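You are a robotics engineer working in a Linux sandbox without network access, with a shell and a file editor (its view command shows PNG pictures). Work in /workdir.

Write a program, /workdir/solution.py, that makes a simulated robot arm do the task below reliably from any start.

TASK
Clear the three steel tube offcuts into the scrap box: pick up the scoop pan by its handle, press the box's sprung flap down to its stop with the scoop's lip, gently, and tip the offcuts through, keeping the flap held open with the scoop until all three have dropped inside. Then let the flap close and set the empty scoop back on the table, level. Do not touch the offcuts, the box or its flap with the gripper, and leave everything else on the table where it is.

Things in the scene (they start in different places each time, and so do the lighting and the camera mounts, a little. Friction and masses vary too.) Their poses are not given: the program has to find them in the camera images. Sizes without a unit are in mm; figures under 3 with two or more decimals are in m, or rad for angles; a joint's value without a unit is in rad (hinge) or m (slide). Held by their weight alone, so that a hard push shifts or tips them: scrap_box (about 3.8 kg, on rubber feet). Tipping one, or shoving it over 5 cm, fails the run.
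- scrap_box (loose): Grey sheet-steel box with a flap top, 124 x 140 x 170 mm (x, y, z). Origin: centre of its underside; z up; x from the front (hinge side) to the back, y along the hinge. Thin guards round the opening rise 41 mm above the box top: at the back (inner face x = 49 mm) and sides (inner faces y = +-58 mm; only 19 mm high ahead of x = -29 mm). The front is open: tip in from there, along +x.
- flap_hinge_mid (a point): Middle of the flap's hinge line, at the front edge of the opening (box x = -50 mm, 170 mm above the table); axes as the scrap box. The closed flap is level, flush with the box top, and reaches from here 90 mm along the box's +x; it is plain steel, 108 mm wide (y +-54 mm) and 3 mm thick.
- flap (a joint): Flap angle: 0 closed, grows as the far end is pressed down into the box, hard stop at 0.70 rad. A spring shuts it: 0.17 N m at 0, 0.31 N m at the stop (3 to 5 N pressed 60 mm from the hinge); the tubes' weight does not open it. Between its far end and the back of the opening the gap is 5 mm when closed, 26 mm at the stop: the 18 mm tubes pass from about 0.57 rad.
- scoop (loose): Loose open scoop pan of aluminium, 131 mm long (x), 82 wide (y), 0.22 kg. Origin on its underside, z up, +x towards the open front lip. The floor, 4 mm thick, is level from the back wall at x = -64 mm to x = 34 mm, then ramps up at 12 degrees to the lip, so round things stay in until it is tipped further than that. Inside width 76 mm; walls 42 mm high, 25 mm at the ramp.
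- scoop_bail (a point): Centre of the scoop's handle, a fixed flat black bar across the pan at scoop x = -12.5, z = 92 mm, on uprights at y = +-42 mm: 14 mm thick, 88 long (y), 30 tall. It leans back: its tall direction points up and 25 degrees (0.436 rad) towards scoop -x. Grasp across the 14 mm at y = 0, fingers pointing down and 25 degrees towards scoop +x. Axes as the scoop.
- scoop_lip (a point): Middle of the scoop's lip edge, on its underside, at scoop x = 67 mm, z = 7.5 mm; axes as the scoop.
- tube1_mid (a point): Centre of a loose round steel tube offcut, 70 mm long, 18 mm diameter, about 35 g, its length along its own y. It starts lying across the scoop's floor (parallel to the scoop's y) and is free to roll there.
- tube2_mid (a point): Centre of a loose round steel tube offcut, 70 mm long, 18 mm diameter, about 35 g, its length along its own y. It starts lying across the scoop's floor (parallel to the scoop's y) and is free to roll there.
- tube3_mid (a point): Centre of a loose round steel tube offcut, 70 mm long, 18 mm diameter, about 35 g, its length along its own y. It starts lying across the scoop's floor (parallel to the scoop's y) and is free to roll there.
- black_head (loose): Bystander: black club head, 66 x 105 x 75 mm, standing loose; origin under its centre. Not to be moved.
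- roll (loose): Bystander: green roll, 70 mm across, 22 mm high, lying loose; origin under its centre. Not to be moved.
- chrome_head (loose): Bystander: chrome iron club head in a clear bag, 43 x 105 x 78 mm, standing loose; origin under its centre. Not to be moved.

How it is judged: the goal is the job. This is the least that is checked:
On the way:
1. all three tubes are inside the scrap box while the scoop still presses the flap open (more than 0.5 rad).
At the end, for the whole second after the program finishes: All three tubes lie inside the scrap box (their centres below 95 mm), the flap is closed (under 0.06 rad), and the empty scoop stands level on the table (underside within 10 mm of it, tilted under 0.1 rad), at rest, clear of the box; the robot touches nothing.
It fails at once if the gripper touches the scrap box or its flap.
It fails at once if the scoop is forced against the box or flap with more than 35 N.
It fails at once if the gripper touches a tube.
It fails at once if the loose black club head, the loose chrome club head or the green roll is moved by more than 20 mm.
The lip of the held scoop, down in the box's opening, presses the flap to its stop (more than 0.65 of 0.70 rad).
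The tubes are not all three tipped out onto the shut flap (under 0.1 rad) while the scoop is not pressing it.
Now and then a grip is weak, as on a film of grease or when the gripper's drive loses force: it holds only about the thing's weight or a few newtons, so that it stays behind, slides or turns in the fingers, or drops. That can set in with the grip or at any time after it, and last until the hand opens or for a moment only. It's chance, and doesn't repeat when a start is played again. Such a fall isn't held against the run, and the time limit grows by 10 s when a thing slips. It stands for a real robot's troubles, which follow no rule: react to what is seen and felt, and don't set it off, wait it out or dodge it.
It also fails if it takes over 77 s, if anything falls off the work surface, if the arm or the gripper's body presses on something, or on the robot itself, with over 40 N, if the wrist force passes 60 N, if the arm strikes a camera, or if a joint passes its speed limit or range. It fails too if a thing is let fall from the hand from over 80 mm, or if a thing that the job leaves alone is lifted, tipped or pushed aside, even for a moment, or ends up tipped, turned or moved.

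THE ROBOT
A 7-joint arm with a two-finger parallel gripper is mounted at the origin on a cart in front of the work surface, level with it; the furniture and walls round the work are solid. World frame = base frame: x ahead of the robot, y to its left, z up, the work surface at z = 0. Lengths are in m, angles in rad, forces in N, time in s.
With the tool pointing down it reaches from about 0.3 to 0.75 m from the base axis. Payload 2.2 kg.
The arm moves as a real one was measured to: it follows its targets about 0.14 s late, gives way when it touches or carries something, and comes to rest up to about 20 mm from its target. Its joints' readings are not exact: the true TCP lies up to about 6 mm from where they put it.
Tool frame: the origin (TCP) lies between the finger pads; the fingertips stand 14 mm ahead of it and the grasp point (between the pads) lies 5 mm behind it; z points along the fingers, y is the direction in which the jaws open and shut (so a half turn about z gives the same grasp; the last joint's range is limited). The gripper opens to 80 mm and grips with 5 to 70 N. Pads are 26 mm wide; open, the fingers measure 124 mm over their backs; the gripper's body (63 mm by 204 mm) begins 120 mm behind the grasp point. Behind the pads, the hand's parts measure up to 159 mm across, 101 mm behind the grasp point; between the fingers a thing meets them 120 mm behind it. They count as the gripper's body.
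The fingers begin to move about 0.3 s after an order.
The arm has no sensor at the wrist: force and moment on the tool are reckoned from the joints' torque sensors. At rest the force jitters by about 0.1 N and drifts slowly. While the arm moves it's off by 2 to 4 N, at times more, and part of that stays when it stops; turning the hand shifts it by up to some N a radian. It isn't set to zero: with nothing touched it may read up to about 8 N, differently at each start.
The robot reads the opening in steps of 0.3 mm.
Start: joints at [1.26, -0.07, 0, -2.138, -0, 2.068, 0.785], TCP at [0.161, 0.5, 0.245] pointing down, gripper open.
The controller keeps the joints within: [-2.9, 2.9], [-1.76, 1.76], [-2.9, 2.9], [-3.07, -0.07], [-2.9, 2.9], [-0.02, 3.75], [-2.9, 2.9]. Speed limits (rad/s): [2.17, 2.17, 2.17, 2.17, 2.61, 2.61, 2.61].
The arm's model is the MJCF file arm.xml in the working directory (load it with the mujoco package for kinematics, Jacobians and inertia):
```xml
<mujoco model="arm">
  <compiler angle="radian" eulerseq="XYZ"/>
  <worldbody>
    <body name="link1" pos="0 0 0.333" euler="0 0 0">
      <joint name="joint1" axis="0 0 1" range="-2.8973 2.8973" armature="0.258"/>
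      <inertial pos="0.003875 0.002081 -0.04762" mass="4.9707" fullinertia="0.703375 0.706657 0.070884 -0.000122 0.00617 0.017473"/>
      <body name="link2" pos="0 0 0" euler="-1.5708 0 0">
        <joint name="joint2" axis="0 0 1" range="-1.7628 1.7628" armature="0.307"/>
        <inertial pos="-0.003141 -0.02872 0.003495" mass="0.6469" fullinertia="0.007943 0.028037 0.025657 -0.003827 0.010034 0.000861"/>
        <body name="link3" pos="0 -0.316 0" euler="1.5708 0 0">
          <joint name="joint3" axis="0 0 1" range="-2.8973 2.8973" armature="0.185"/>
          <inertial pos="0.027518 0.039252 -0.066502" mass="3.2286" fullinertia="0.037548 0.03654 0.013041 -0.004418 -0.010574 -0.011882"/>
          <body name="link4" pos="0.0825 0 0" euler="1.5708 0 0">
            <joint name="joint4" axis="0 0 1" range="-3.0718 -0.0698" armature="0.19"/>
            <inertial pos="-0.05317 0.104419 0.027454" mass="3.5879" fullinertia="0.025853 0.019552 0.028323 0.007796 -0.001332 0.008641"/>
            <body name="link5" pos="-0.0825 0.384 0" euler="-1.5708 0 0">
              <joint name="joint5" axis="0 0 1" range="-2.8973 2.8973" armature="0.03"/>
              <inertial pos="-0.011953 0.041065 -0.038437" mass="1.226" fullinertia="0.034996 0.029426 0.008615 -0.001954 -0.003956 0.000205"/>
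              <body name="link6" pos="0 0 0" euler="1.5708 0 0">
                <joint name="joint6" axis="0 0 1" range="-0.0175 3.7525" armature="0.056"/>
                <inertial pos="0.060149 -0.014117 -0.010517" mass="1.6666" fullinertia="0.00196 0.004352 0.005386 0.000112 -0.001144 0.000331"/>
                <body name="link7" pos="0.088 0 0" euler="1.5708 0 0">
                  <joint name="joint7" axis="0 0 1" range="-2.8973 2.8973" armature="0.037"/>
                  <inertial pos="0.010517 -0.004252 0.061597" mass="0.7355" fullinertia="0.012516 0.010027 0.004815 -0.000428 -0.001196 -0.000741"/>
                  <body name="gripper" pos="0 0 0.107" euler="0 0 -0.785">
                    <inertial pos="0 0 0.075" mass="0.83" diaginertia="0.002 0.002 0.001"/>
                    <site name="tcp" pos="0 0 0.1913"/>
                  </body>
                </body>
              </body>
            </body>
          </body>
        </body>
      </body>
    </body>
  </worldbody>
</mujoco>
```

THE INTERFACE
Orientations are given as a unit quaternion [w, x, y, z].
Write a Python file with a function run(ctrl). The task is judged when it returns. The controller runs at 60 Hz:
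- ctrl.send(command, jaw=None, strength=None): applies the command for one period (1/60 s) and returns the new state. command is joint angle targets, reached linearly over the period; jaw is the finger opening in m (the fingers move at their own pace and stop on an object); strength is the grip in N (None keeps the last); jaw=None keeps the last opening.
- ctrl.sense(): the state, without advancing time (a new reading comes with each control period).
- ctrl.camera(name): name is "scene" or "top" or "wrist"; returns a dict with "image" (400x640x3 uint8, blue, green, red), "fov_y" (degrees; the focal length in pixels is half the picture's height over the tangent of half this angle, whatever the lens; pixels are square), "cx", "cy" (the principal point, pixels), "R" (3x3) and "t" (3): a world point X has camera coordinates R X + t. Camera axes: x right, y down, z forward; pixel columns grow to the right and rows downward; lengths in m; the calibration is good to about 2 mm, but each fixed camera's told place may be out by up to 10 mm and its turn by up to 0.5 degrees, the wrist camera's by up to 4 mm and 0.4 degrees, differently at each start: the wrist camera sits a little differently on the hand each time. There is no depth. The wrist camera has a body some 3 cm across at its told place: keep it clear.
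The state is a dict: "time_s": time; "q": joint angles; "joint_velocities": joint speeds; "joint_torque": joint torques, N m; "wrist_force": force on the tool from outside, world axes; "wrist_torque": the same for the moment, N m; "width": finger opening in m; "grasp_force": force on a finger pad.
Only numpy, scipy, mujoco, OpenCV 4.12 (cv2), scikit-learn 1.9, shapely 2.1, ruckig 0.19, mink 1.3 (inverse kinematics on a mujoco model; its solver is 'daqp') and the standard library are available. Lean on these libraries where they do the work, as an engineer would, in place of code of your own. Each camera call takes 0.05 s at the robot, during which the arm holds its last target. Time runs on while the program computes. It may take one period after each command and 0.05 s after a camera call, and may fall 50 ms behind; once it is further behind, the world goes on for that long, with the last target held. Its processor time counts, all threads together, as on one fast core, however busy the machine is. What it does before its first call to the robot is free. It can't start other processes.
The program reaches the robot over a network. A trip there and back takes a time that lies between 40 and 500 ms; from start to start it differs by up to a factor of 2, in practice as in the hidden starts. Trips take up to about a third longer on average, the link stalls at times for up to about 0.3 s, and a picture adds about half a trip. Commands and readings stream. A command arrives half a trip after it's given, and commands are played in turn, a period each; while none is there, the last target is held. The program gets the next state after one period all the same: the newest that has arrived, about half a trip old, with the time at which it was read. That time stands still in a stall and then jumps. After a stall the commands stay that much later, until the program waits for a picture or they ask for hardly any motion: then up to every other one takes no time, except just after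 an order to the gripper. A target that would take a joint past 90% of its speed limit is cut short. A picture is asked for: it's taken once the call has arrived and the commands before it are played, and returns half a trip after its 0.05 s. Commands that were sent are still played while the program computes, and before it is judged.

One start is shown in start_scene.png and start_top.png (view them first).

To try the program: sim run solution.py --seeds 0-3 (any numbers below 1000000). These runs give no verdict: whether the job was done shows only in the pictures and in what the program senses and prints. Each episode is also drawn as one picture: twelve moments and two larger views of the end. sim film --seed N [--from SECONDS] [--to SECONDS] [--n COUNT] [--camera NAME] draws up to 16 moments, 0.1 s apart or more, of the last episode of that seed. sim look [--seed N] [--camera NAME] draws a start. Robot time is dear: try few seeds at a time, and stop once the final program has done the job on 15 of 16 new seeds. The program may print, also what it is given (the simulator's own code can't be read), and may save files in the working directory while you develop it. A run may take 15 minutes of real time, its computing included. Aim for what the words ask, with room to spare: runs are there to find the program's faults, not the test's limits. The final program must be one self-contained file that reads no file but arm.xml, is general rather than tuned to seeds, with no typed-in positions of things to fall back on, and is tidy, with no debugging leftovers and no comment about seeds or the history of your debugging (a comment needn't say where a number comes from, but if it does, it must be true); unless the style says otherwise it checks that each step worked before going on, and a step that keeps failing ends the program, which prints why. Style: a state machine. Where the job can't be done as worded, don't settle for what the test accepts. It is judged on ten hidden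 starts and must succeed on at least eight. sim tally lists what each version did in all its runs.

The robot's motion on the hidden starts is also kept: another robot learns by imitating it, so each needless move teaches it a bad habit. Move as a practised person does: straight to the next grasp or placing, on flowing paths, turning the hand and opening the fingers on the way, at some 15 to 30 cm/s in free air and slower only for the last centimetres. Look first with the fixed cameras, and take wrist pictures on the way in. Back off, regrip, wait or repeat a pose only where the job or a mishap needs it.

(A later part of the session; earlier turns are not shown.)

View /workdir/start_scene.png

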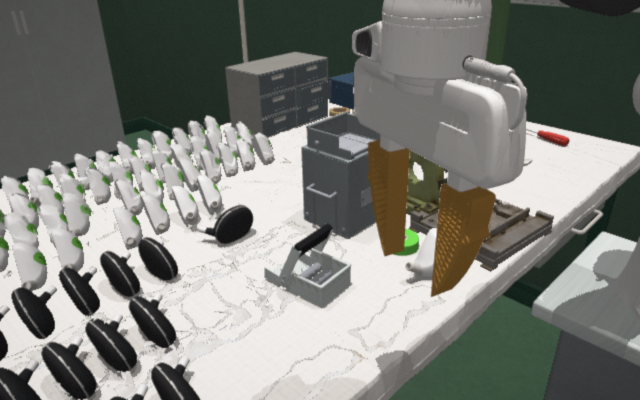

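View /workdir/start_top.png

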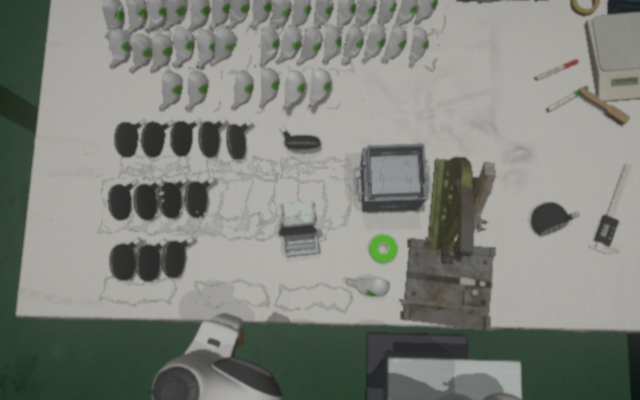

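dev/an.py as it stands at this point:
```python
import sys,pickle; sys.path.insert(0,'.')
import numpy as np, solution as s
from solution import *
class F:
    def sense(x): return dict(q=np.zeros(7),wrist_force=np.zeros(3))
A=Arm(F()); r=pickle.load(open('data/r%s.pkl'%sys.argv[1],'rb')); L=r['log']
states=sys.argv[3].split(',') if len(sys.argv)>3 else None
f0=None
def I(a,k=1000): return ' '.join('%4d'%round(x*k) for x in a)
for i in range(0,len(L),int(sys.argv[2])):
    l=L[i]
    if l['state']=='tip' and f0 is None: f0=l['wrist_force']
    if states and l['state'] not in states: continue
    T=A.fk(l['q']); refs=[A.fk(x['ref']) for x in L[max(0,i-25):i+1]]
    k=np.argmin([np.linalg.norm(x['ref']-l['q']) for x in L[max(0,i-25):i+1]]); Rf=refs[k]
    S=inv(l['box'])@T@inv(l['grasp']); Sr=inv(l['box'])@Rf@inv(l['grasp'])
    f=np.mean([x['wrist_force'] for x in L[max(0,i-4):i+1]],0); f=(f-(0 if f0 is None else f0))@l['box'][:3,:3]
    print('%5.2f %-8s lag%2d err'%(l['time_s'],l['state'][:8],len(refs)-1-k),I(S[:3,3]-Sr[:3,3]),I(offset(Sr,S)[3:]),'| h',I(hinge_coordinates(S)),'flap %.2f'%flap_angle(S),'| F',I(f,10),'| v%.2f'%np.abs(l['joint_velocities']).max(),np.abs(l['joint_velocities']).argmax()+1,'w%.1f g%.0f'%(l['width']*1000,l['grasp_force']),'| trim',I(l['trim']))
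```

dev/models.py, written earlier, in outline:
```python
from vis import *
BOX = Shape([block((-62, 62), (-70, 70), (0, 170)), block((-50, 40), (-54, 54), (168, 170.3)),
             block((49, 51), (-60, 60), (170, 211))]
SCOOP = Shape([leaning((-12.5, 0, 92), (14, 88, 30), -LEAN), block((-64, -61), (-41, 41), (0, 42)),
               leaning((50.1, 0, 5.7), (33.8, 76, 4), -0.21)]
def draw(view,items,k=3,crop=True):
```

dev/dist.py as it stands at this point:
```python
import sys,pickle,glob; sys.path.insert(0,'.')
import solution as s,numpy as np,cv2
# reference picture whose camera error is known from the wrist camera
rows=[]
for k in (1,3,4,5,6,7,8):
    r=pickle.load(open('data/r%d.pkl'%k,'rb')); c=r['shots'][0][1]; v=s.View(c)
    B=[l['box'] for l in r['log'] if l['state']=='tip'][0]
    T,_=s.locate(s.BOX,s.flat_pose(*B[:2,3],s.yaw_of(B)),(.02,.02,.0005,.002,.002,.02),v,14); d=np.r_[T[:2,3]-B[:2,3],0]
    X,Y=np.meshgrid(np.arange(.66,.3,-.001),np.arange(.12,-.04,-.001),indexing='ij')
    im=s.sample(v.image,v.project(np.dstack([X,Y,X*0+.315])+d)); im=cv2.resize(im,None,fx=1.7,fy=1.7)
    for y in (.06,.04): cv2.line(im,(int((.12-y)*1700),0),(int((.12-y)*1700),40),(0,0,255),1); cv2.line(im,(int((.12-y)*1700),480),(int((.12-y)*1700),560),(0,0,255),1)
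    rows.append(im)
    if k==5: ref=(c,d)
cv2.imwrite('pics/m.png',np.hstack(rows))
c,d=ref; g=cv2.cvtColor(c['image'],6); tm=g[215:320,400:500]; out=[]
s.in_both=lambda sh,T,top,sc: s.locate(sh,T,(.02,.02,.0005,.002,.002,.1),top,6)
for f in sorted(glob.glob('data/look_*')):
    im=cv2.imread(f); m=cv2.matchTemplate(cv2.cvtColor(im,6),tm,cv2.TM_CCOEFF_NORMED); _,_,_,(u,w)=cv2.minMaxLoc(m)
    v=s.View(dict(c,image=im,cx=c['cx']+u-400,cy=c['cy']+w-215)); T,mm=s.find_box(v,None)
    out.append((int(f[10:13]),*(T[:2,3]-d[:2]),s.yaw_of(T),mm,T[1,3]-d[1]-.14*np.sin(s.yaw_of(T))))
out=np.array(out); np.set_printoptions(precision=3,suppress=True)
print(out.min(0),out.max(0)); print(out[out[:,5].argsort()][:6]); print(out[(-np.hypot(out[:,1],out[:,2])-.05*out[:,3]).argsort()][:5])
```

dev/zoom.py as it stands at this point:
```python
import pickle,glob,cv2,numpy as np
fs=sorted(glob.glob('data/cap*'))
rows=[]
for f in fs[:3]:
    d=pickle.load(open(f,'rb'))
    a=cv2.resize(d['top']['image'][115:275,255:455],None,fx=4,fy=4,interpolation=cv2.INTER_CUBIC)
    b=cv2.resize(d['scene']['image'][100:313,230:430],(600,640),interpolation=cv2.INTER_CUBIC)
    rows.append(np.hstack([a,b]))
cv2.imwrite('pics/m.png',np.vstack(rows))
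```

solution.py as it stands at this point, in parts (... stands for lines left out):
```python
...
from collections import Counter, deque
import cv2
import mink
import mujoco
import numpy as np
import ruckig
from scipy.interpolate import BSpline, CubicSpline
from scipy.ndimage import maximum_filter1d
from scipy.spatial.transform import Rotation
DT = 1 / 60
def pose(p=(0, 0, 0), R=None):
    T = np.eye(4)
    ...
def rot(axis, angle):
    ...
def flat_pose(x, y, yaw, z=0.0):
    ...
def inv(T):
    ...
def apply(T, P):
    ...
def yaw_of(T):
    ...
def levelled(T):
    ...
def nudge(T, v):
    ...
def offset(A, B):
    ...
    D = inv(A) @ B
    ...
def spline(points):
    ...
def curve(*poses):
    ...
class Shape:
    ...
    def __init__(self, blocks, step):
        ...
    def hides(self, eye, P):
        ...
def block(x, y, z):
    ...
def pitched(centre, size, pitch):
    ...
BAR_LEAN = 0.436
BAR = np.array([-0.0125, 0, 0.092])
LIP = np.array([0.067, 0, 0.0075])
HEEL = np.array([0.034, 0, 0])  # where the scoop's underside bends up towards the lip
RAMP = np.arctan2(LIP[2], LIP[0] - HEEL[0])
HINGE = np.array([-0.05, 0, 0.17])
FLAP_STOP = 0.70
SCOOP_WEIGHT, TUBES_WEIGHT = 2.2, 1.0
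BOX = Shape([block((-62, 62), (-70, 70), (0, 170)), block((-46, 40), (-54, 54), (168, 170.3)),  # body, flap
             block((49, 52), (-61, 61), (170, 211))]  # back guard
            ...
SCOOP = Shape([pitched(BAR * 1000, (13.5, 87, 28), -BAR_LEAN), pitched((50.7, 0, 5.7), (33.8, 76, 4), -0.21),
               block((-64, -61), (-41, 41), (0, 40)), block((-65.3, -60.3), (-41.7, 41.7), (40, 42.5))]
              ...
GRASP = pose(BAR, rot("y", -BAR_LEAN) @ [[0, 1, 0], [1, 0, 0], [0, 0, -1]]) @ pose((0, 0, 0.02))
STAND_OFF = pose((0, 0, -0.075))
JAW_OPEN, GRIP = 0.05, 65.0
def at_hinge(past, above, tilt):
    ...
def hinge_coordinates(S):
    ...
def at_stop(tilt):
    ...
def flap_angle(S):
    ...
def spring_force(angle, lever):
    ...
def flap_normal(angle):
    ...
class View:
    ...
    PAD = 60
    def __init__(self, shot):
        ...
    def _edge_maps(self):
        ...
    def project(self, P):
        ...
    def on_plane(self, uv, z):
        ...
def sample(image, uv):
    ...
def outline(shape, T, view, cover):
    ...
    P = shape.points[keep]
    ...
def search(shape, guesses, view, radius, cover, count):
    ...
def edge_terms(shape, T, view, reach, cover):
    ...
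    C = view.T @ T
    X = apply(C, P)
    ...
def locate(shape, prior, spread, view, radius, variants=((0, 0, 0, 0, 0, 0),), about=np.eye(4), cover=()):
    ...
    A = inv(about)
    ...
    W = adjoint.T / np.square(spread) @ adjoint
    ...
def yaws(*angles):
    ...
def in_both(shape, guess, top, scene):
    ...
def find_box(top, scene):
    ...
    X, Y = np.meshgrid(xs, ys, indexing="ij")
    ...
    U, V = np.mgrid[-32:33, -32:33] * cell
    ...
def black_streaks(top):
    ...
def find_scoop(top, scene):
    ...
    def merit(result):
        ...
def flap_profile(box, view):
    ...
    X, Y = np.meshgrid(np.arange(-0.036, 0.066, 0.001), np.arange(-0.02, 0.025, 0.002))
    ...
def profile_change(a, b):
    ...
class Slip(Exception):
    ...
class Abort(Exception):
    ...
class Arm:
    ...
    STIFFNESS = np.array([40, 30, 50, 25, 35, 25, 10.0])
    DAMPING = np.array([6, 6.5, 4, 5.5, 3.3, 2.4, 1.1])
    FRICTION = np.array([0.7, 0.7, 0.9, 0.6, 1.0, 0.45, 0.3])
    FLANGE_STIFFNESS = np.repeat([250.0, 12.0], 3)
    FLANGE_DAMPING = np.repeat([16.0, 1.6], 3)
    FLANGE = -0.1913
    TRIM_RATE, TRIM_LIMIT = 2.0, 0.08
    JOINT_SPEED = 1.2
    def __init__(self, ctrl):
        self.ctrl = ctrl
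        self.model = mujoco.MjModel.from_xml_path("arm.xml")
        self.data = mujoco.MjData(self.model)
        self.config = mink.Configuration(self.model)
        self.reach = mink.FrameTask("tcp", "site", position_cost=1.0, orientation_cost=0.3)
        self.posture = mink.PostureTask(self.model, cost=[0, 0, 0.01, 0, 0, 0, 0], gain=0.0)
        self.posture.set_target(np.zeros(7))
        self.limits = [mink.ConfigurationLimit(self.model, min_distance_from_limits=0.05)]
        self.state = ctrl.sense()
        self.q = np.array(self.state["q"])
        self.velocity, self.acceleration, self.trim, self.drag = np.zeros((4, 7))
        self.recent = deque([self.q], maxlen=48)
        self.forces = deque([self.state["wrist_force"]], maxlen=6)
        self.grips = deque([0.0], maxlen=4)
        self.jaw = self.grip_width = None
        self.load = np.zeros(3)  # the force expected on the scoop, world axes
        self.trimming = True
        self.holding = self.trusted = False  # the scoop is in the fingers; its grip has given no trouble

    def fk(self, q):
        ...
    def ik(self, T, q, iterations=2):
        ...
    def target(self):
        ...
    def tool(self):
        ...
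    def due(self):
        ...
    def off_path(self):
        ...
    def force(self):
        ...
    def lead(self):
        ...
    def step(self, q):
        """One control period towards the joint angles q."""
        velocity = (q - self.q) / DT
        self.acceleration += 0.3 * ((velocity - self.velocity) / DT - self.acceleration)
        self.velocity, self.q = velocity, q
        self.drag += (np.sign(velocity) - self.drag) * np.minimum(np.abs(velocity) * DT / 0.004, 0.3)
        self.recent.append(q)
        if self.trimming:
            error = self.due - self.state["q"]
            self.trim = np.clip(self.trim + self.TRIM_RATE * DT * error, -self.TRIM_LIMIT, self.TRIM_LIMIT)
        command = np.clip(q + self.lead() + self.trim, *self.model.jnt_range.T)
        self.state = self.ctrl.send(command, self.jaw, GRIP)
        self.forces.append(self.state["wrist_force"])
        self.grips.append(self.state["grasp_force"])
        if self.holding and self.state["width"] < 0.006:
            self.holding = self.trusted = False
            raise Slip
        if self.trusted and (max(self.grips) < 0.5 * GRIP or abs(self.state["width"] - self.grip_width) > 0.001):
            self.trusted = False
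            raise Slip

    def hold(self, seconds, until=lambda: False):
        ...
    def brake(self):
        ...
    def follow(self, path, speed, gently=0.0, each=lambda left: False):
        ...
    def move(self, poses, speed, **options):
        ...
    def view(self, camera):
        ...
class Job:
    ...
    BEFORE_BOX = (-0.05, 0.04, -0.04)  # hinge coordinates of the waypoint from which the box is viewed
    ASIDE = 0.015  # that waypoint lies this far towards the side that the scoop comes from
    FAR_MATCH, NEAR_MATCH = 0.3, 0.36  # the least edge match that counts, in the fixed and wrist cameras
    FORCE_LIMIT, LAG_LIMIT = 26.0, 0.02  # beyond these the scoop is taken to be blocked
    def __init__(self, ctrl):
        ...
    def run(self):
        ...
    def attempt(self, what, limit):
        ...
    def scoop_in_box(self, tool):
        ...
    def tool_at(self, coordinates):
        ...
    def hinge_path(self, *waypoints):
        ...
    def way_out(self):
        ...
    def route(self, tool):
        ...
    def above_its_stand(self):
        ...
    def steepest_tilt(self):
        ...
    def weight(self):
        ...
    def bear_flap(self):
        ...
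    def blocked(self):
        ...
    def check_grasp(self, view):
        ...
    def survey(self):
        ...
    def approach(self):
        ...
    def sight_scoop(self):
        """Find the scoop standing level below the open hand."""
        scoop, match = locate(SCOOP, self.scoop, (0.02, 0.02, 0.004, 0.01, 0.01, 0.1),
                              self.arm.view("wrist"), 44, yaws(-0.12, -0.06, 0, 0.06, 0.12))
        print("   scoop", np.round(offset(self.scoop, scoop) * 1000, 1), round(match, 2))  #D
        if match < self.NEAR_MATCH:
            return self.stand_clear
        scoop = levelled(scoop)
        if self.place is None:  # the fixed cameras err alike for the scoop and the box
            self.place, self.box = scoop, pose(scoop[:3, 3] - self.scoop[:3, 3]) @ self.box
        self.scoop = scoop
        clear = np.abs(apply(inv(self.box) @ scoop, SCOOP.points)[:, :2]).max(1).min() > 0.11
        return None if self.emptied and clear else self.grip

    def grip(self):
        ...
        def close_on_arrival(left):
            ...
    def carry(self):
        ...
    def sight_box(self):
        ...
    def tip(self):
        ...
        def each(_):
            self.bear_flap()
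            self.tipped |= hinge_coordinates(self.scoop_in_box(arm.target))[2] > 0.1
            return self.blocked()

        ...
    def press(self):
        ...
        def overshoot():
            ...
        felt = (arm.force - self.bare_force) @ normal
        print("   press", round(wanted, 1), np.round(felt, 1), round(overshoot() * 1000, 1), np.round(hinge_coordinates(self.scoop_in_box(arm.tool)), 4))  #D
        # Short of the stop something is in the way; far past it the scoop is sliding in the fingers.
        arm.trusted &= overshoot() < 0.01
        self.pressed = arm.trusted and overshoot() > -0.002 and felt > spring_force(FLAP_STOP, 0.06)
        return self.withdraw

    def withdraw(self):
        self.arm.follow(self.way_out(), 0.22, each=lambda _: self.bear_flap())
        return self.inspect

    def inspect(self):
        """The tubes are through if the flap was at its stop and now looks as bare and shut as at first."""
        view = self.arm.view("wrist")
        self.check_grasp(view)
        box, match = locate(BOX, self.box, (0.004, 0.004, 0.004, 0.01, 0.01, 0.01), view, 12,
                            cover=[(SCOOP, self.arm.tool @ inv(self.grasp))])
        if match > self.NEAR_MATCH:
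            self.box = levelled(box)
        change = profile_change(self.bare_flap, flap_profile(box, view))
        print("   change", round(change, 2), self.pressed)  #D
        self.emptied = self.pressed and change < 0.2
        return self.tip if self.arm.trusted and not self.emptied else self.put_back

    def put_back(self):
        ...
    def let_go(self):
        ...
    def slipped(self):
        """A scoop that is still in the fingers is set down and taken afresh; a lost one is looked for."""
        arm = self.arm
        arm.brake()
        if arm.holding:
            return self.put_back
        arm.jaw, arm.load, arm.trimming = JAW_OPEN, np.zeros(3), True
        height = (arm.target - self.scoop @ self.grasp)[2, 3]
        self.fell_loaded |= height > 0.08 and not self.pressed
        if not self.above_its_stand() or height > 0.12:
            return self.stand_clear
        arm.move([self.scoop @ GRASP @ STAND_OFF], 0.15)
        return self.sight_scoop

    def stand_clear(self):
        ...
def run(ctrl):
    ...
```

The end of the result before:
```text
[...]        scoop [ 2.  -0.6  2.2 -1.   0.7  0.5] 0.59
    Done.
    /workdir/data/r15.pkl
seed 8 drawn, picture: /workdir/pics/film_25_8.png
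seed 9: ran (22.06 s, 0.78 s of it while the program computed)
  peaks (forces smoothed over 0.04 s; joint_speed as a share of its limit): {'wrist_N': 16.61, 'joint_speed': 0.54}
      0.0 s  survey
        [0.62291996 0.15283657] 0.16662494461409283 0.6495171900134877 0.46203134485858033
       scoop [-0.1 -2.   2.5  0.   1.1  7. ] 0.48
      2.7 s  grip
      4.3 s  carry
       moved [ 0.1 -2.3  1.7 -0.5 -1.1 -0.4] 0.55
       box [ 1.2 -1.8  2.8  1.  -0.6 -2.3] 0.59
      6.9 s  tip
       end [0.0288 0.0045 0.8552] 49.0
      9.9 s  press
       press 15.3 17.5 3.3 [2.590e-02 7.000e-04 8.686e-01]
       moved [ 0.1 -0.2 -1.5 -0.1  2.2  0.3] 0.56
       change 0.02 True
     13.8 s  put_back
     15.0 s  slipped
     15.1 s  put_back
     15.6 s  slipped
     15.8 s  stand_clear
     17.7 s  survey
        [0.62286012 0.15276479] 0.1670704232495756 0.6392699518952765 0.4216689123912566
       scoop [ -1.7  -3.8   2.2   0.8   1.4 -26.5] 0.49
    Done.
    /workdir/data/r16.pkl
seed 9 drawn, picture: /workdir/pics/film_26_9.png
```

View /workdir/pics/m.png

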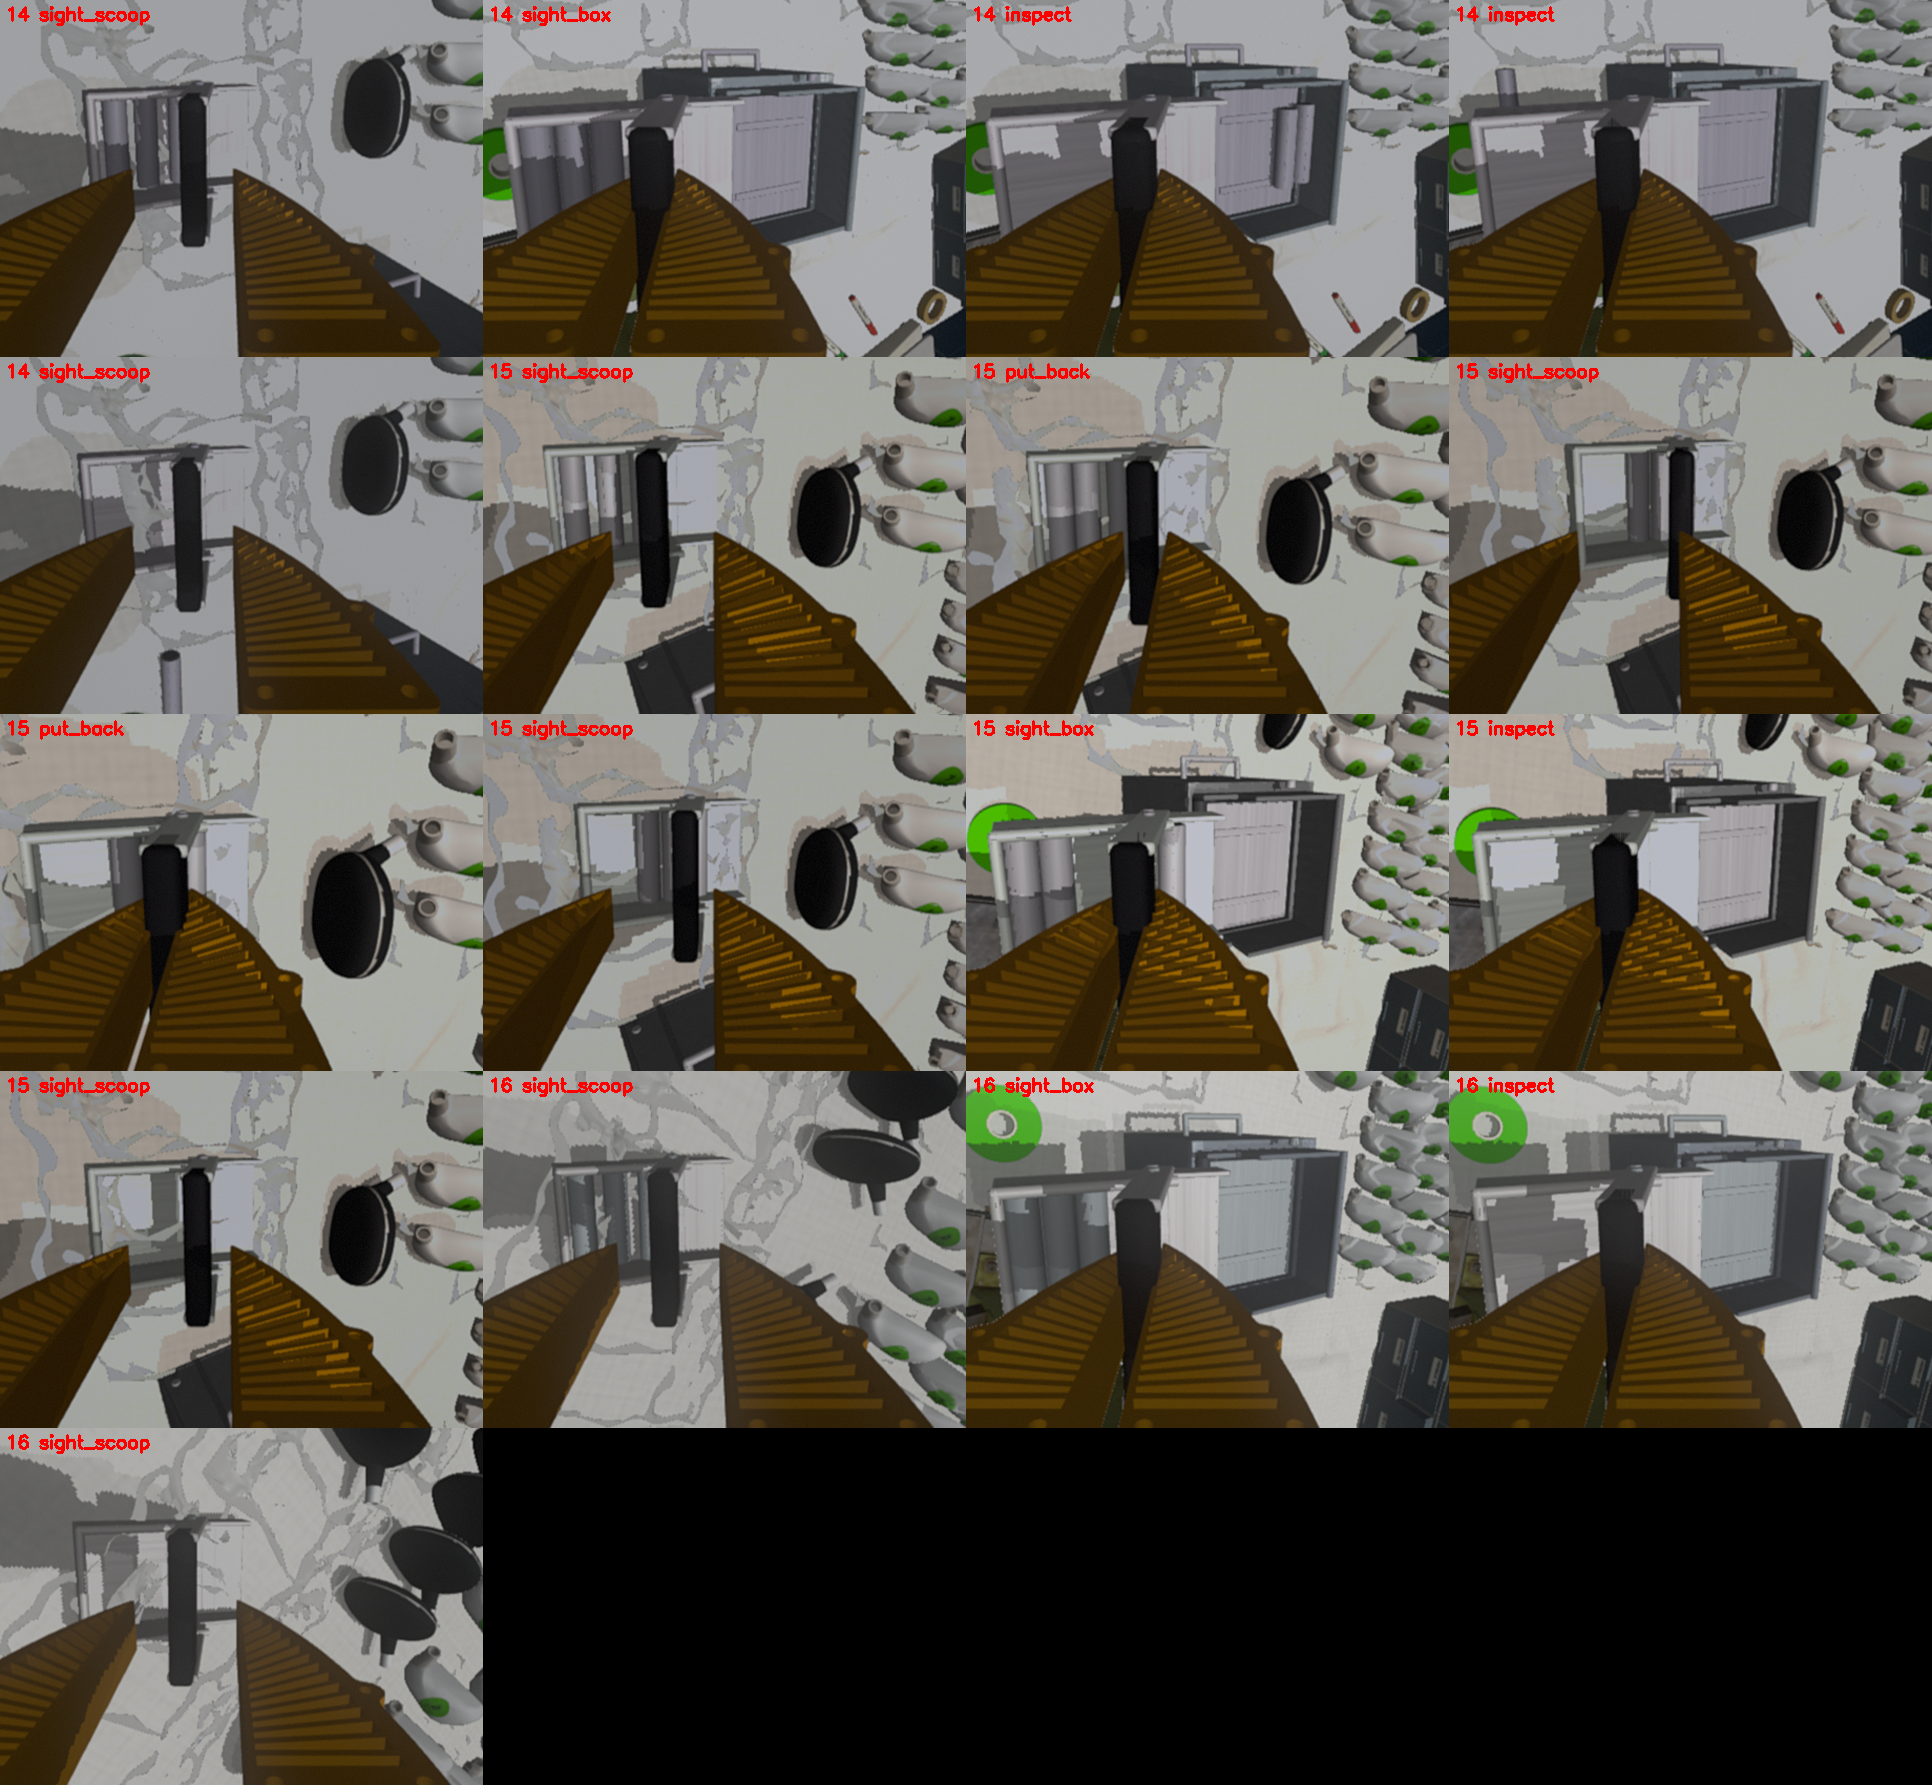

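```bash
cd /workdir; python dev/an.py 15 1 | awk '$1>8.7 && $1<9.7' | cut -c1-140; python dev/an.py 2 1 | awk '$1>12.75 && $1<13.25' | cut -c1-140
```

```text
 8.71 grip     lag25 err    2    1   -3    2    0    1 | h   60 -192    0 flap 1.08 | F    1  -17   11 | v0.00 4 w20.1 g0 | trim    1   -5  
 8.73 grip     lag25 err    2    1   -3    2    0    1 | h   60 -192    0 flap 1.08 | F    1  -17   12 | v0.00 6 w17.8 g0 | trim    1   -5  
 8.75 grip     lag25 err    2    1   -3    2    0    1 | h   60 -192    0 flap 1.08 | F    1  -17   12 | v0.00 1 w16.0 g0 | trim    1   -5  
 8.77 grip     lag25 err    2    1   -3    2    0    1 | h   60 -192    0 flap 1.08 | F   -2  -16   11 | v0.01 7 w14.3 g1 | trim    1   -5  
 8.78 grip     lag25 err    2    1   -3    2    0    1 | h   60 -192    0 flap 1.08 | F   -1  -15    6 | v0.02 5 w12.8 g11 | trim    1   -5 
 8.79 grip     lag25 err    2    1   -3    2    0    1 | h   60 -192    0 flap 1.08 | F   -2  -15    3 | v0.02 5 w11.9 g20 | trim    1   -5 
 8.81 grip     lag25 err    2    1   -3    2    0    2 | h   60 -192    0 flap 1.08 | F    0  -14    3 | v0.01 6 w11.6 g65 | trim    1   -5 
 8.83 grip     lag25 err    2    1   -3    2    0    1 | h   60 -192    0 flap 1.08 | F   -1  -13    6 | v0.01 5 w11.6 g65 | trim    1   -5 
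 8.85 grip     lag25 err    2    1   -3    2    0    1 | h   60 -192    0 flap 1.08 | F    2  -14    7 | v0.00 5 w11.6 g65 | trim    1   -5 
 8.86 grip     lag25 err    2    1   -3    2    0    1 | h   60 -192    0 flap 1.08 | F    1  -14   13 | v0.00 4 w11.6 g65 | trim    1   -5 
 8.88 carry    lag25 err    2    1   -3    2    0    1 | h   45 -167    0 flap 1.09 | F    2  -13   18 | v0.00 5 w11.6 g65 | trim    1   -6 
 8.90 carry    lag25 err    2    1   -3    2    0    1 | h   45 -167    0 flap 1.09 | F   -1  -13   19 | v0.00 2 w11.6 g65 | trim    1   -6 
 8.92 carry    lag25 err    2    1   -3    2    0    1 | h   45 -167    0 flap 1.09 | F    0  -13   18 | v0.00 2 w11.6 g65 | trim    1   -6 
 8.93 carry    lag25 err    2    1   -3    2    0    1 | h   45 -167    0 flap 1.09 | F   -1  -13   19 | v0.00 6 w11.6 g65 | trim    1   -7 
 8.95 carry    lag25 err    2    1   -3    2    0    1 | h   45 -167    0 flap 1.09 | F   -1  -13   18 | v0.00 6 w11.6 g65 | trim    1   -7 
 8.97 carry    lag25 err    2    1   -3    2    0    1 | h   45 -167    0 flap 1.09 | F   -3  -13   17 | v0.01 4 w10.5 g49 | trim    1   -7 
 8.98 slipped  lag25 err    2    1   -2    2    0    2 | h   45 -167    0 flap 1.09 | F   -2  -13   10 | v0.01 4 w11.3 g27 | trim    2   -8 
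 8.99 slipped  lag25 err    2    2   -2    2    0    2 | h   45 -167    0 flap 1.09 | F   -2  -14    3 | v0.02 4 w11.6 g20 | trim    2   -8 
 9.02 slipped  lag25 err    3    2   -2    3   -1    2 | h   46 -167   -1 flap 1.09 | F   -2  -15   -3 | v0.03 4 w12.8 g9 | trim    2   -8  
 9.03 slipped  lag25 err    3    2   -2    3   -1    2 | h   46 -166   -1 flap 1.08 | F   -1  -17   -9 | v0.04 4 w13.1 g7 | trim    2   -9  
 9.05 slipped  lag25 err    3    2   -1    4   -2    2 | h   46 -166   -2 flap 1.08 | F    0  -18  -15 | v0.04 4 w13.4 g6 | trim    2   -9  
 9.06 slipped  lag25 err    3    2   -1    4   -2    2 | h   46 -166   -2 flap 1.08 | F   -1  -19  -14 | v0.04 4 w13.4 g6 | trim    2   -9  
 9.08 slipped  lag25 err    4    2    0    5   -3    2 | h   47 -165   -3 flap 1.07 | F    0  -20  -17 | v0.03 4 w11.6 g29 | trim    3  -10 
 9.10 slipped  lag25 err    4    3    0    5   -4    1 | h   47 -165   -4 flap 1.07 | F    3  -20  -21 | v0.03 4 w10.2 g65 | trim    3  -10 
 9.12 slipped  lag25 err    5    3    1    6   -4    1 | h   47 -165   -5 flap 1.07 | F    4  -20  -25 | v0.03 2 w10.2 g65 | trim    3  -10 
 9.13 slipped  lag25 err    5    3    1    6   -5    1 | h   47 -164   -5 flap 1.07 | F    7  -21  -28 | v0.02 2 w10.2 g65 | trim    3  -10 
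 9.30 put_back lag25 err    6    3    2    8   -7    1 | h   46 -162   -6 flap 1.06 | F    8  -21  -32 | v0.00 7 w10.2 g65 | trim    3  -11 
 9.32 put_back lag25 err    6    3    2    8   -7    1 | h   46 -162   -6 flap 1.06 | F    7  -21  -33 | v0.00 6 w10.2 g65 | trim    3  -11 
 9.32 put_back lag25 err    6    3    2    8   -7    1 | h   46 -162   -6 flap 1.06 | F    6  -21  -35 | v0.00 1 w10.2 g65 | trim    4  -11 
 9.35 put_back lag25 err    6    3    2    8   -7    1 | h   46 -162   -6 flap 1.06 | F    5  -20  -36 | v0.00 7 w10.2 g65 | trim    4  -11 
 9.37 put_back lag25 err    6    3    2    8   -7    1 | h   46 -162   -6 flap 1.06 | F    4  -20  -37 | v0.00 2 w10.2 g65 | trim    4  -11 
 9.38 put_back lag25 err    6    3    2    8   -7    1 | h   46 -162   -6 flap 1.06 | F    4  -20  -37 | v0.00 7 w10.2 g65 | trim    4  -12 
 9.39 put_back lag25 err    6    3    2    8   -7    1 | h   46 -162   -6 flap 1.06 | F    4  -20  -37 | v0.00 6 w10.2 g65 | trim    4  -12 
 9.41 put_back lag25 err    6    3    2    8   -7    1 | h   46 -162   -6 flap 1.06 | F    4  -19  -36 | v0.00 7 w10.2 g65 | trim    4  -12 
 9.43 put_back lag25 err    6    3    2    8   -7    1 | h   46 -162   -6 flap 1.06 | F    3  -19  -36 | v0.00 1 w10.2 g65 | trim    4  -12 
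 9.44 put_back lag25 err    6    3    2    8   -7    1 | h   46 -162   -6 flap 1.06 | F    3  -19  -36 | v0.00 3 w10.2 g65 | trim    5  -12 
 9.46 put_back lag25 err    6    3    2    8   -7    1 | h   46 -162   -6 flap 1.06 | F    3  -18  -37 | v0.00 4 w10.2 g65 | trim    5  -13 
 9.48 put_back lag25 err    6    3    2    8   -7    1 | h   46 -162   -6 flap 1.06 | F    3  -18  -37 | v0.00 2 w10.2 g65 | trim    5  -13 
 9.50 put_back lag25 err    6    3    2    8   -7    1 | h   46 -162   -6 flap 1.06 | F    3  -18  -37 | v0.00 5 w10.2 g65 | trim    5  -13 
 9.52 put_back lag25 err    6    3    2    8   -7    1 | h   46 -162   -6 flap 1.06 | F    2  -17  -37 | v0.00 4 w10.2 g65 | trim    5  -13 
 9.53 put_back lag25 err    6    3    2    8   -7    1 | h   46 -162   -6 flap 1.06 | F    2  -16  -37 | v0.00 7 w10.2 g65 | trim    5  -13 
 9.55 put_back lag25 err    6    3    2    8   -7    1 | h   46 -162   -6 flap 1.06 | F    2  -15  -37 | v0.01 3 w10.2 g65 | trim    6  -14 
 9.55 put_back lag25 err    6    3    1    8   -7    1 | h   46 -162   -6 flap 1.06 | F    2  -14  -38 | v0.01 3 w10.2 g65 | trim    6  -14 
 9.55 put_back lag 6 err    5    2    1    3   -6   -1 | h   46 -162   -6 flap 1.06 | F    1  -13  -39 | v0.01 3 w10.2 g65 | trim    6  -14 
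 9.60 put_back lag 6 err    5    2    2    2   -7   -2 | h   47 -162   -7 flap 1.06 | F    2  -12  -39 | v0.02 6 w10.2 g65 | trim    6  -14 
 9.61 put_back lag 7 err    5    2    2    2   -7   -2 | h   47 -162   -7 flap 1.06 | F    3  -12  -39 | v0.02 6 w10.2 g65 | trim    6  -15 
 9.63 put_back lag 0 err    4    1    4   -1   -7   -4 | h   47 -162   -7 flap 1.06 | F    3  -13  -38 | v0.02 6 w10.2 g65 | trim    6  -15 
 9.64 put_back lag 0 err    4    1    4   -1   -7   -4 | h   47 -162   -7 flap 1.06 | F    3  -13  -37 | v0.02 6 w10.2 g65 | trim    7  -15 
 9.67 put_back lag 0 err    4    1    4   -1   -7   -4 | h   47 -163   -7 flap 1.06 | F    4  -14  -36 | v0.02 6 w10.2 g65 | trim    7  -15 
 9.68 put_back lag 0 err    4    1    4   -1   -7   -4 | h   47 -163   -7 flap 1.06 | F    3  -13  -35 | v0.02 6 w10.2 g65 | trim    7  -15 
12.77 grip     lag25 err    3    1   -2    1   -2    0 | h   83 -141   -6 flap 0.00 | F  -47    0  -23 | v0.01 5 w16.0 g0 | trim    0   -8  
12.78 grip     lag25 err    3    1   -2    1   -2    0 | h   83 -141   -6 flap 0.00 | F  -48    1  -25 | v0.01 7 w15.1 g0 | trim    0   -8  
12.79 grip     lag25 err    3    1   -2    1   -2    0 | h   83 -141   -6 flap 0.00 | F  -44    1  -29 | v0.02 6 w13.7 g3 | trim    0   -8  
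12.81 grip     lag25 err    3    1   -2    0   -2    0 | h   83 -141   -6 flap 0.00 | F  -43    3  -31 | v0.01 5 w11.9 g20 | trim    0   -8 
12.82 grip     lag25 err    3    1   -2    0   -2    0 | h   83 -141   -6 flap 0.00 | F  -40    6  -30 | v0.01 5 w11.6 g65 | trim    0   -8 
12.84 grip     lag25 err    3    1   -2    0   -2    0 | h   83 -141   -6 flap 0.00 | F  -39    7  -30 | v0.01 5 w11.6 g65 | trim    0   -8 
12.86 grip     lag25 err    3    1   -2    0   -2    0 | h   83 -141   -6 flap 0.00 | F  -38    6  -29 | v0.01 5 w11.6 g65 | trim    0   -8 
12.88 grip     lag25 err    3    1   -2    0   -2    0 | h   83 -141   -6 flap 0.00 | F  -41    6  -26 | v0.01 5 w11.6 g65 | trim    0   -8 
12.90 carry    lag25 err    3    1   -2    0   -2    0 | h   93 -167   -2 flap 0.00 | F  -42    5  -24 | v0.00 6 w11.6 g65 | trim    0   -8 
12.92 carry    lag25 err    3    1   -2    0   -2    0 | h   93 -167   -2 flap 0.00 | F  -43    4  -23 | v0.00 2 w11.6 g65 | trim    0   -8 
12.93 carry    lag25 err    3    1   -2    0   -2    0 | h   93 -167   -2 flap 0.00 | F  -43    4  -23 | v0.00 4 w11.6 g65 | trim    0   -9 
12.94 carry    lag25 err    3    1   -2    0   -2    0 | h   93 -167   -2 flap 0.00 | F  -43    3  -23 | v0.00 5 w11.6 g65 | trim    0   -9 
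12.96 carry    lag25 err    3    1   -2    0   -2    0 | h   93 -167   -2 flap 0.00 | F  -42    3  -23 | v0.00 4 w11.6 g65 | trim    0   -9 
12.97 carry    lag25 err    3    1   -2    0   -2    0 | h   93 -167   -2 flap 0.00 | F  -43    3  -23 | v0.00 7 w11.6 g65 | trim    0  -10 
12.99 carry    lag25 err    3    1   -2    0   -2    0 | h   93 -167   -2 flap 0.00 | F  -42    2  -22 | v0.00 5 w10.5 g49 | trim    0  -10 
13.01 carry    lag25 err    3    1   -2    0   -2    0 | h   93 -167   -2 flap 0.00 | F  -43    2  -22 | v0.00 4 w11.3 g28 | trim    0  -10 
13.03 carry    lag25 err    3    1   -2    0   -2    0 | h   93 -167   -3 flap 0.00 | F  -44    0  -26 | v0.01 6 w11.6 g21 | trim    0  -11 
13.04 carry    lag25 err    3    1   -2    1   -3    1 | h   94 -167   -3 flap 0.00 | F  -44   -1  -30 | v0.02 6 w11.9 g18 | trim    0  -11 
13.07 carry    lag25 err    3    1   -2    1   -4    1 | h   94 -167   -4 flap 0.00 | F  -44   -1  -33 | v0.03 6 w11.9 g16 | trim    0  -11 
13.07 carry    lag25 err    3    2   -1    2   -4    1 | h   94 -167   -5 flap 0.00 | F  -44   -1  -37 | v0.03 6 w11.9 g16 | trim    0  -11 
13.08 slipped  lag25 err    4    2   -1    2   -4    1 | h   94 -167   -5 flap 0.00 | F  -44    0  -40 | v0.03 4 w12.2 g16 | trim    0  -12 
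13.11 slipped  lag25 err    4    2   -1    3   -5    1 | h   94 -167   -6 flap 0.00 | F  -43    2  -41 | v0.03 4 w12.2 g16 | trim    0  -12 
13.13 slipped  lag25 err    4    3    0    3   -6    1 | h   95 -166   -8 flap 0.00 | F  -43    2  -42 | v0.03 2 w12.2 g16 | trim    0  -12 
13.14 slipped  lag25 err    4    3    0    3   -7    1 | h   95 -166   -8 flap 0.00 | F  -43    2  -47 | v0.04 2 w10.8 g62 | trim    0  -13 
13.16 slipped  lag25 err    5    3    1    3   -8    1 | h   95 -166   -9 flap 0.00 | F  -42    2  -51 | v0.05 2 w10.2 g65 | trim    0  -13 
13.18 slipped  lag25 err    5    3    1    4   -9    1 | h   95 -165  -10 flap 0.00 | F  -43    1  -58 | v0.07 2 w10.2 g65 | trim    0  -13 
13.20 slipped  lag25 err    5    4    3    5  -10    0 | h   95 -164  -12 flap 0.00 | F  -43    1  -63 | v0.09 2 w10.2 g65 | trim    0  -13 
13.21 slipped  lag25 err    5    4    3    5  -11    0 | h   95 -164  -12 flap 0.00 | F  -42    0  -68 | v0.12 5 w10.2 g65 | trim    0  -14 
13.22 slipped  lag17 err    5    4    4    6  -11    0 | h   96 -163  -13 flap 0.00 | F  -43   -1  -69 | v0.15 5 w10.2 g65 | trim    0  -14 
13.24 slipped  lag15 err    6    4    5    6  -12   -1 | h   96 -162  -14 flap 0.00 | F  -45   -2  -70 | v0.16 5 w10.2 g65 | trim   -1  -14
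```

```bash
cd /workdir; python - <<'E'
exec(open('dev/ed.py').read())
between('        if self.holding and self.state["width"]','    def hold(','''        self.watch_grip()

    def watch_grip(self):
        """A weak grip shows as a fall in the pads' force or a change in the jaws' width."""
        width = self.state["width"]
        if self.holding and width < 0.006:
            self.holding = self.trusted = False
            raise Slip
        if self.trusted and (max(self.grips) < 0.5 * GRIP or abs(width - self.grip_width) > 0.0008):
            self.trusted = False
            if not self.committed:
                raise Slip

''')
rep('''its grip has given no trouble
''','''its grip has given no trouble
        self.committed = False  # a weak grip is noted, but does not stop the move
''')
rep('''            self.tipped |= hinge_coordinates(self.scoop_in_box(arm.target))[2] > 0.1
''','''            # Once the tubes roll, backing out would spill them off the open front of the box.
            arm.committed = hinge_coordinates(self.scoop_in_box(arm.target))[2] > 0.03
            self.tipped |= arm.committed
''')
rep('''    def withdraw(self):
        self.arm.follow(self.way_out(), 0.22, each=lambda _: self.bear_flap())
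''','''    def withdraw(self):
        self.arm.follow(self.way_out(), 0.22, each=lambda _: self.bear_flap())
        self.arm.committed = False
''')
rep('''        arm.brake()
        if arm.holding:''','''        arm.committed = False
        arm.brake()
        if arm.holding:''')
rep("change < 0.2\n","change < 0.25\n")
between("        clear = np.abs(","\n    def grip(",'''        in_place = np.linalg.norm(offset(self.place, scoop)[:2]) < 0.02
        clear = np.abs(apply(inv(self.box) @ scoop, SCOOP.points)[:, :2]).max(1).min() > 0.11
        return None if self.emptied and (in_place or clear) else self.grip
''')
save()
E
cat > dev/t5.py <<'E'
import sys,pickle,glob; sys.path.insert(0,'.'); sys.path.insert(0,'dev')
import solution as s,numpy as np,cv2
from models import draw,tile
c=pickle.load(open('data/r5.pkl','rb'))['shots'][0][1]; g=cv2.cvtColor(c['image'],6); tm=g[215:320,400:500]; ims=[]
s.in_both=lambda sh,T,top,sc: s.locate(sh,T,(.02,.02,.0005,.002,.002,.1),top,6)
for f in sorted(glob.glob('data/look_*')):
    im=cv2.imread(f); m=cv2.matchTemplate(cv2.cvtColor(im,6),tm,cv2.TM_CCOEFF_NORMED); _,_,_,(u,w)=cv2.minMaxLoc(m)
    v=s.View(dict(c,image=im,cx=c['cx']+u-400,cy=c['cy']+w-215)); B,mb=s.find_box(v,None); S,ms=s.find_scoop(v,v)
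    ok=S is not None and abs(S[1,3]-.41)<.06 and abs(S[0,3]-.49)<.09 and abs(s.yaw_of(S))<.5
    print(f[10:13],'' if ok else 'BAD',None if S is None else (np.round(S[:2,3],2).tolist(),round(float(s.yaw_of(S)),2)),round(ms,2),len(s.black_streaks(v)),end=' | ')
    if not ok: ims.append(cv2.resize(im[120:300,230:450],None,fx=2,fy=2))
if ims: cv2.imwrite('pics/m.png',tile(ims,4,(440,360)))
E
python dev/t5.py
```

```text
100  ([0.55, 0.41], 0.37) 0.43 2 | 101  ([0.48, 0.43], -0.07) 0.43 3 | 102  ([0.5, 0.41], 0.15) 0.44 4 | 103  ([0.45, 0.42], -0.25) 0.43 2 | 104  ([0.48, 0.43], 0.02) 0.44 6 | 105  ([0.47, 0.39], 0.14) 0.42 2 | 106  ([0.52, 0.43], 0.35) 0.43 4 | 107  ([0.49, 0.39], 0.48) 0.4 3 | 108  ([0.48, 0.38], 0.34) 0.51 2 | 109  ([0.51, 0.39], 0.04) 0.43 4 | 110  ([0.48, 0.43], 0.2) 0.45 4 | 111  ([0.52, 0.4], 0.48) 0.4 4 | 112  ([0.45, 0.41], -0.1) 0.46 3 | 113  ([0.5, 0.43], -0.23) 0.44 4 | 114  ([0.51, 0.42], 0.03) 0.41 3 | 115  ([0.45, 0.39], -0.03) 0.4 5 | 116  ([0.51, 0.41], 0.06) 0.4 5 | 117  ([0.51, 0.39], -0.01) 0.44 4 | 118  ([0.5, 0.37], 0.39) 0.38 3 | 119  ([0.51, 0.38], -0.29) 0.48 3 | 120  ([0.5, 0.41], -0.02) 0.46 4 | 121  ([0.5, 0.42], -0.03) 0.45 2 | 122  ([0.52, 0.41], -0.28) 0.45 5 | 123  ([0.48, 0.43], -0.12) 0.39 3 | 124  ([0.51, 0.44], 0.13) 0.45 4 | 125  ([0.46, 0.43], 0.29) 0.44 3 | 126  ([0.45, 0.39], 0.44) 0.42 3 | 127  ([0.48, 0.42], 0.32) 0.37 5 | 128  ([0.45, 0.42], 0.4) 0.43 6 | 129  ([0.54, 0.43], -0.08) 0.48 4 | 130  ([0.51, 0.41], 0.18) 0.44 3 | 131  ([0.46, 0.44], 0.1) 0.49 4 | 132  ([0.55, 0.41], 0.4) 0.41 3 | 133  ([0.5, 0.39], 0.38) 0.39 3 | 134  ([0.48, 0.43], 0.19) 0.46 5 | 135  ([0.48, 0.38], 0.05) 0.48 2 | 136  ([0.54, 0.4], -0.17) 0.41 6 | 137  ([0.48, 0.41], -0.03) 0.49 2 | 138  ([0.54, 0.41], -0.19) 0.41 5 | 139  ([0.55, 0.38], -0.16) 0.44 3 | 140  ([0.52, 0.41], -0.17) 0.35 2 | 141  ([0.51, 0.42], -0.08) 0.38 2 | 142  ([0.46, 0.42], 0.08) 0.43 4 | 143  ([0.51, 0.43], -0.22) 0.46 3 | 144  ([0.47, 0.38], 0.35) 0.41 2 | 145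  ([0.55, 0.41], 0.29) 0.42 3 | 146  ([0.53, 0.39], 0.28) 0.47 3 | 147  ([0.52, 0.4], 0.29) 0.47 4 | 148  ([0.49, 0.43], -0.15) 0.48 3 | 149  ([0.5, 0.39], 0.45) 0.42 2 | 150  ([0.52, 0.42], -0.26) 0.43 2 | 151  ([0.49, 0.41], 0.38) 0.36 4 | 152  ([0.51, 0.42], -0.04) 0.45 3 | 153  ([0.5, 0.44], 0.11) 0.39 4 | 154  ([0.55, 0.37], 0.35) 0.43 4 | 155  ([0.48, 0.43], 0.31) 0.4 4 | 156  ([0.47, 0.43], 0.26) 0.43 3 | 157  ([0.48, 0.43], 0.25) 0.47 2 | 158  ([0.53, 0.44], 0.46) 0.39 5 | 159  ([0.54, 0.4], 0.47) 0.43 4 |
```

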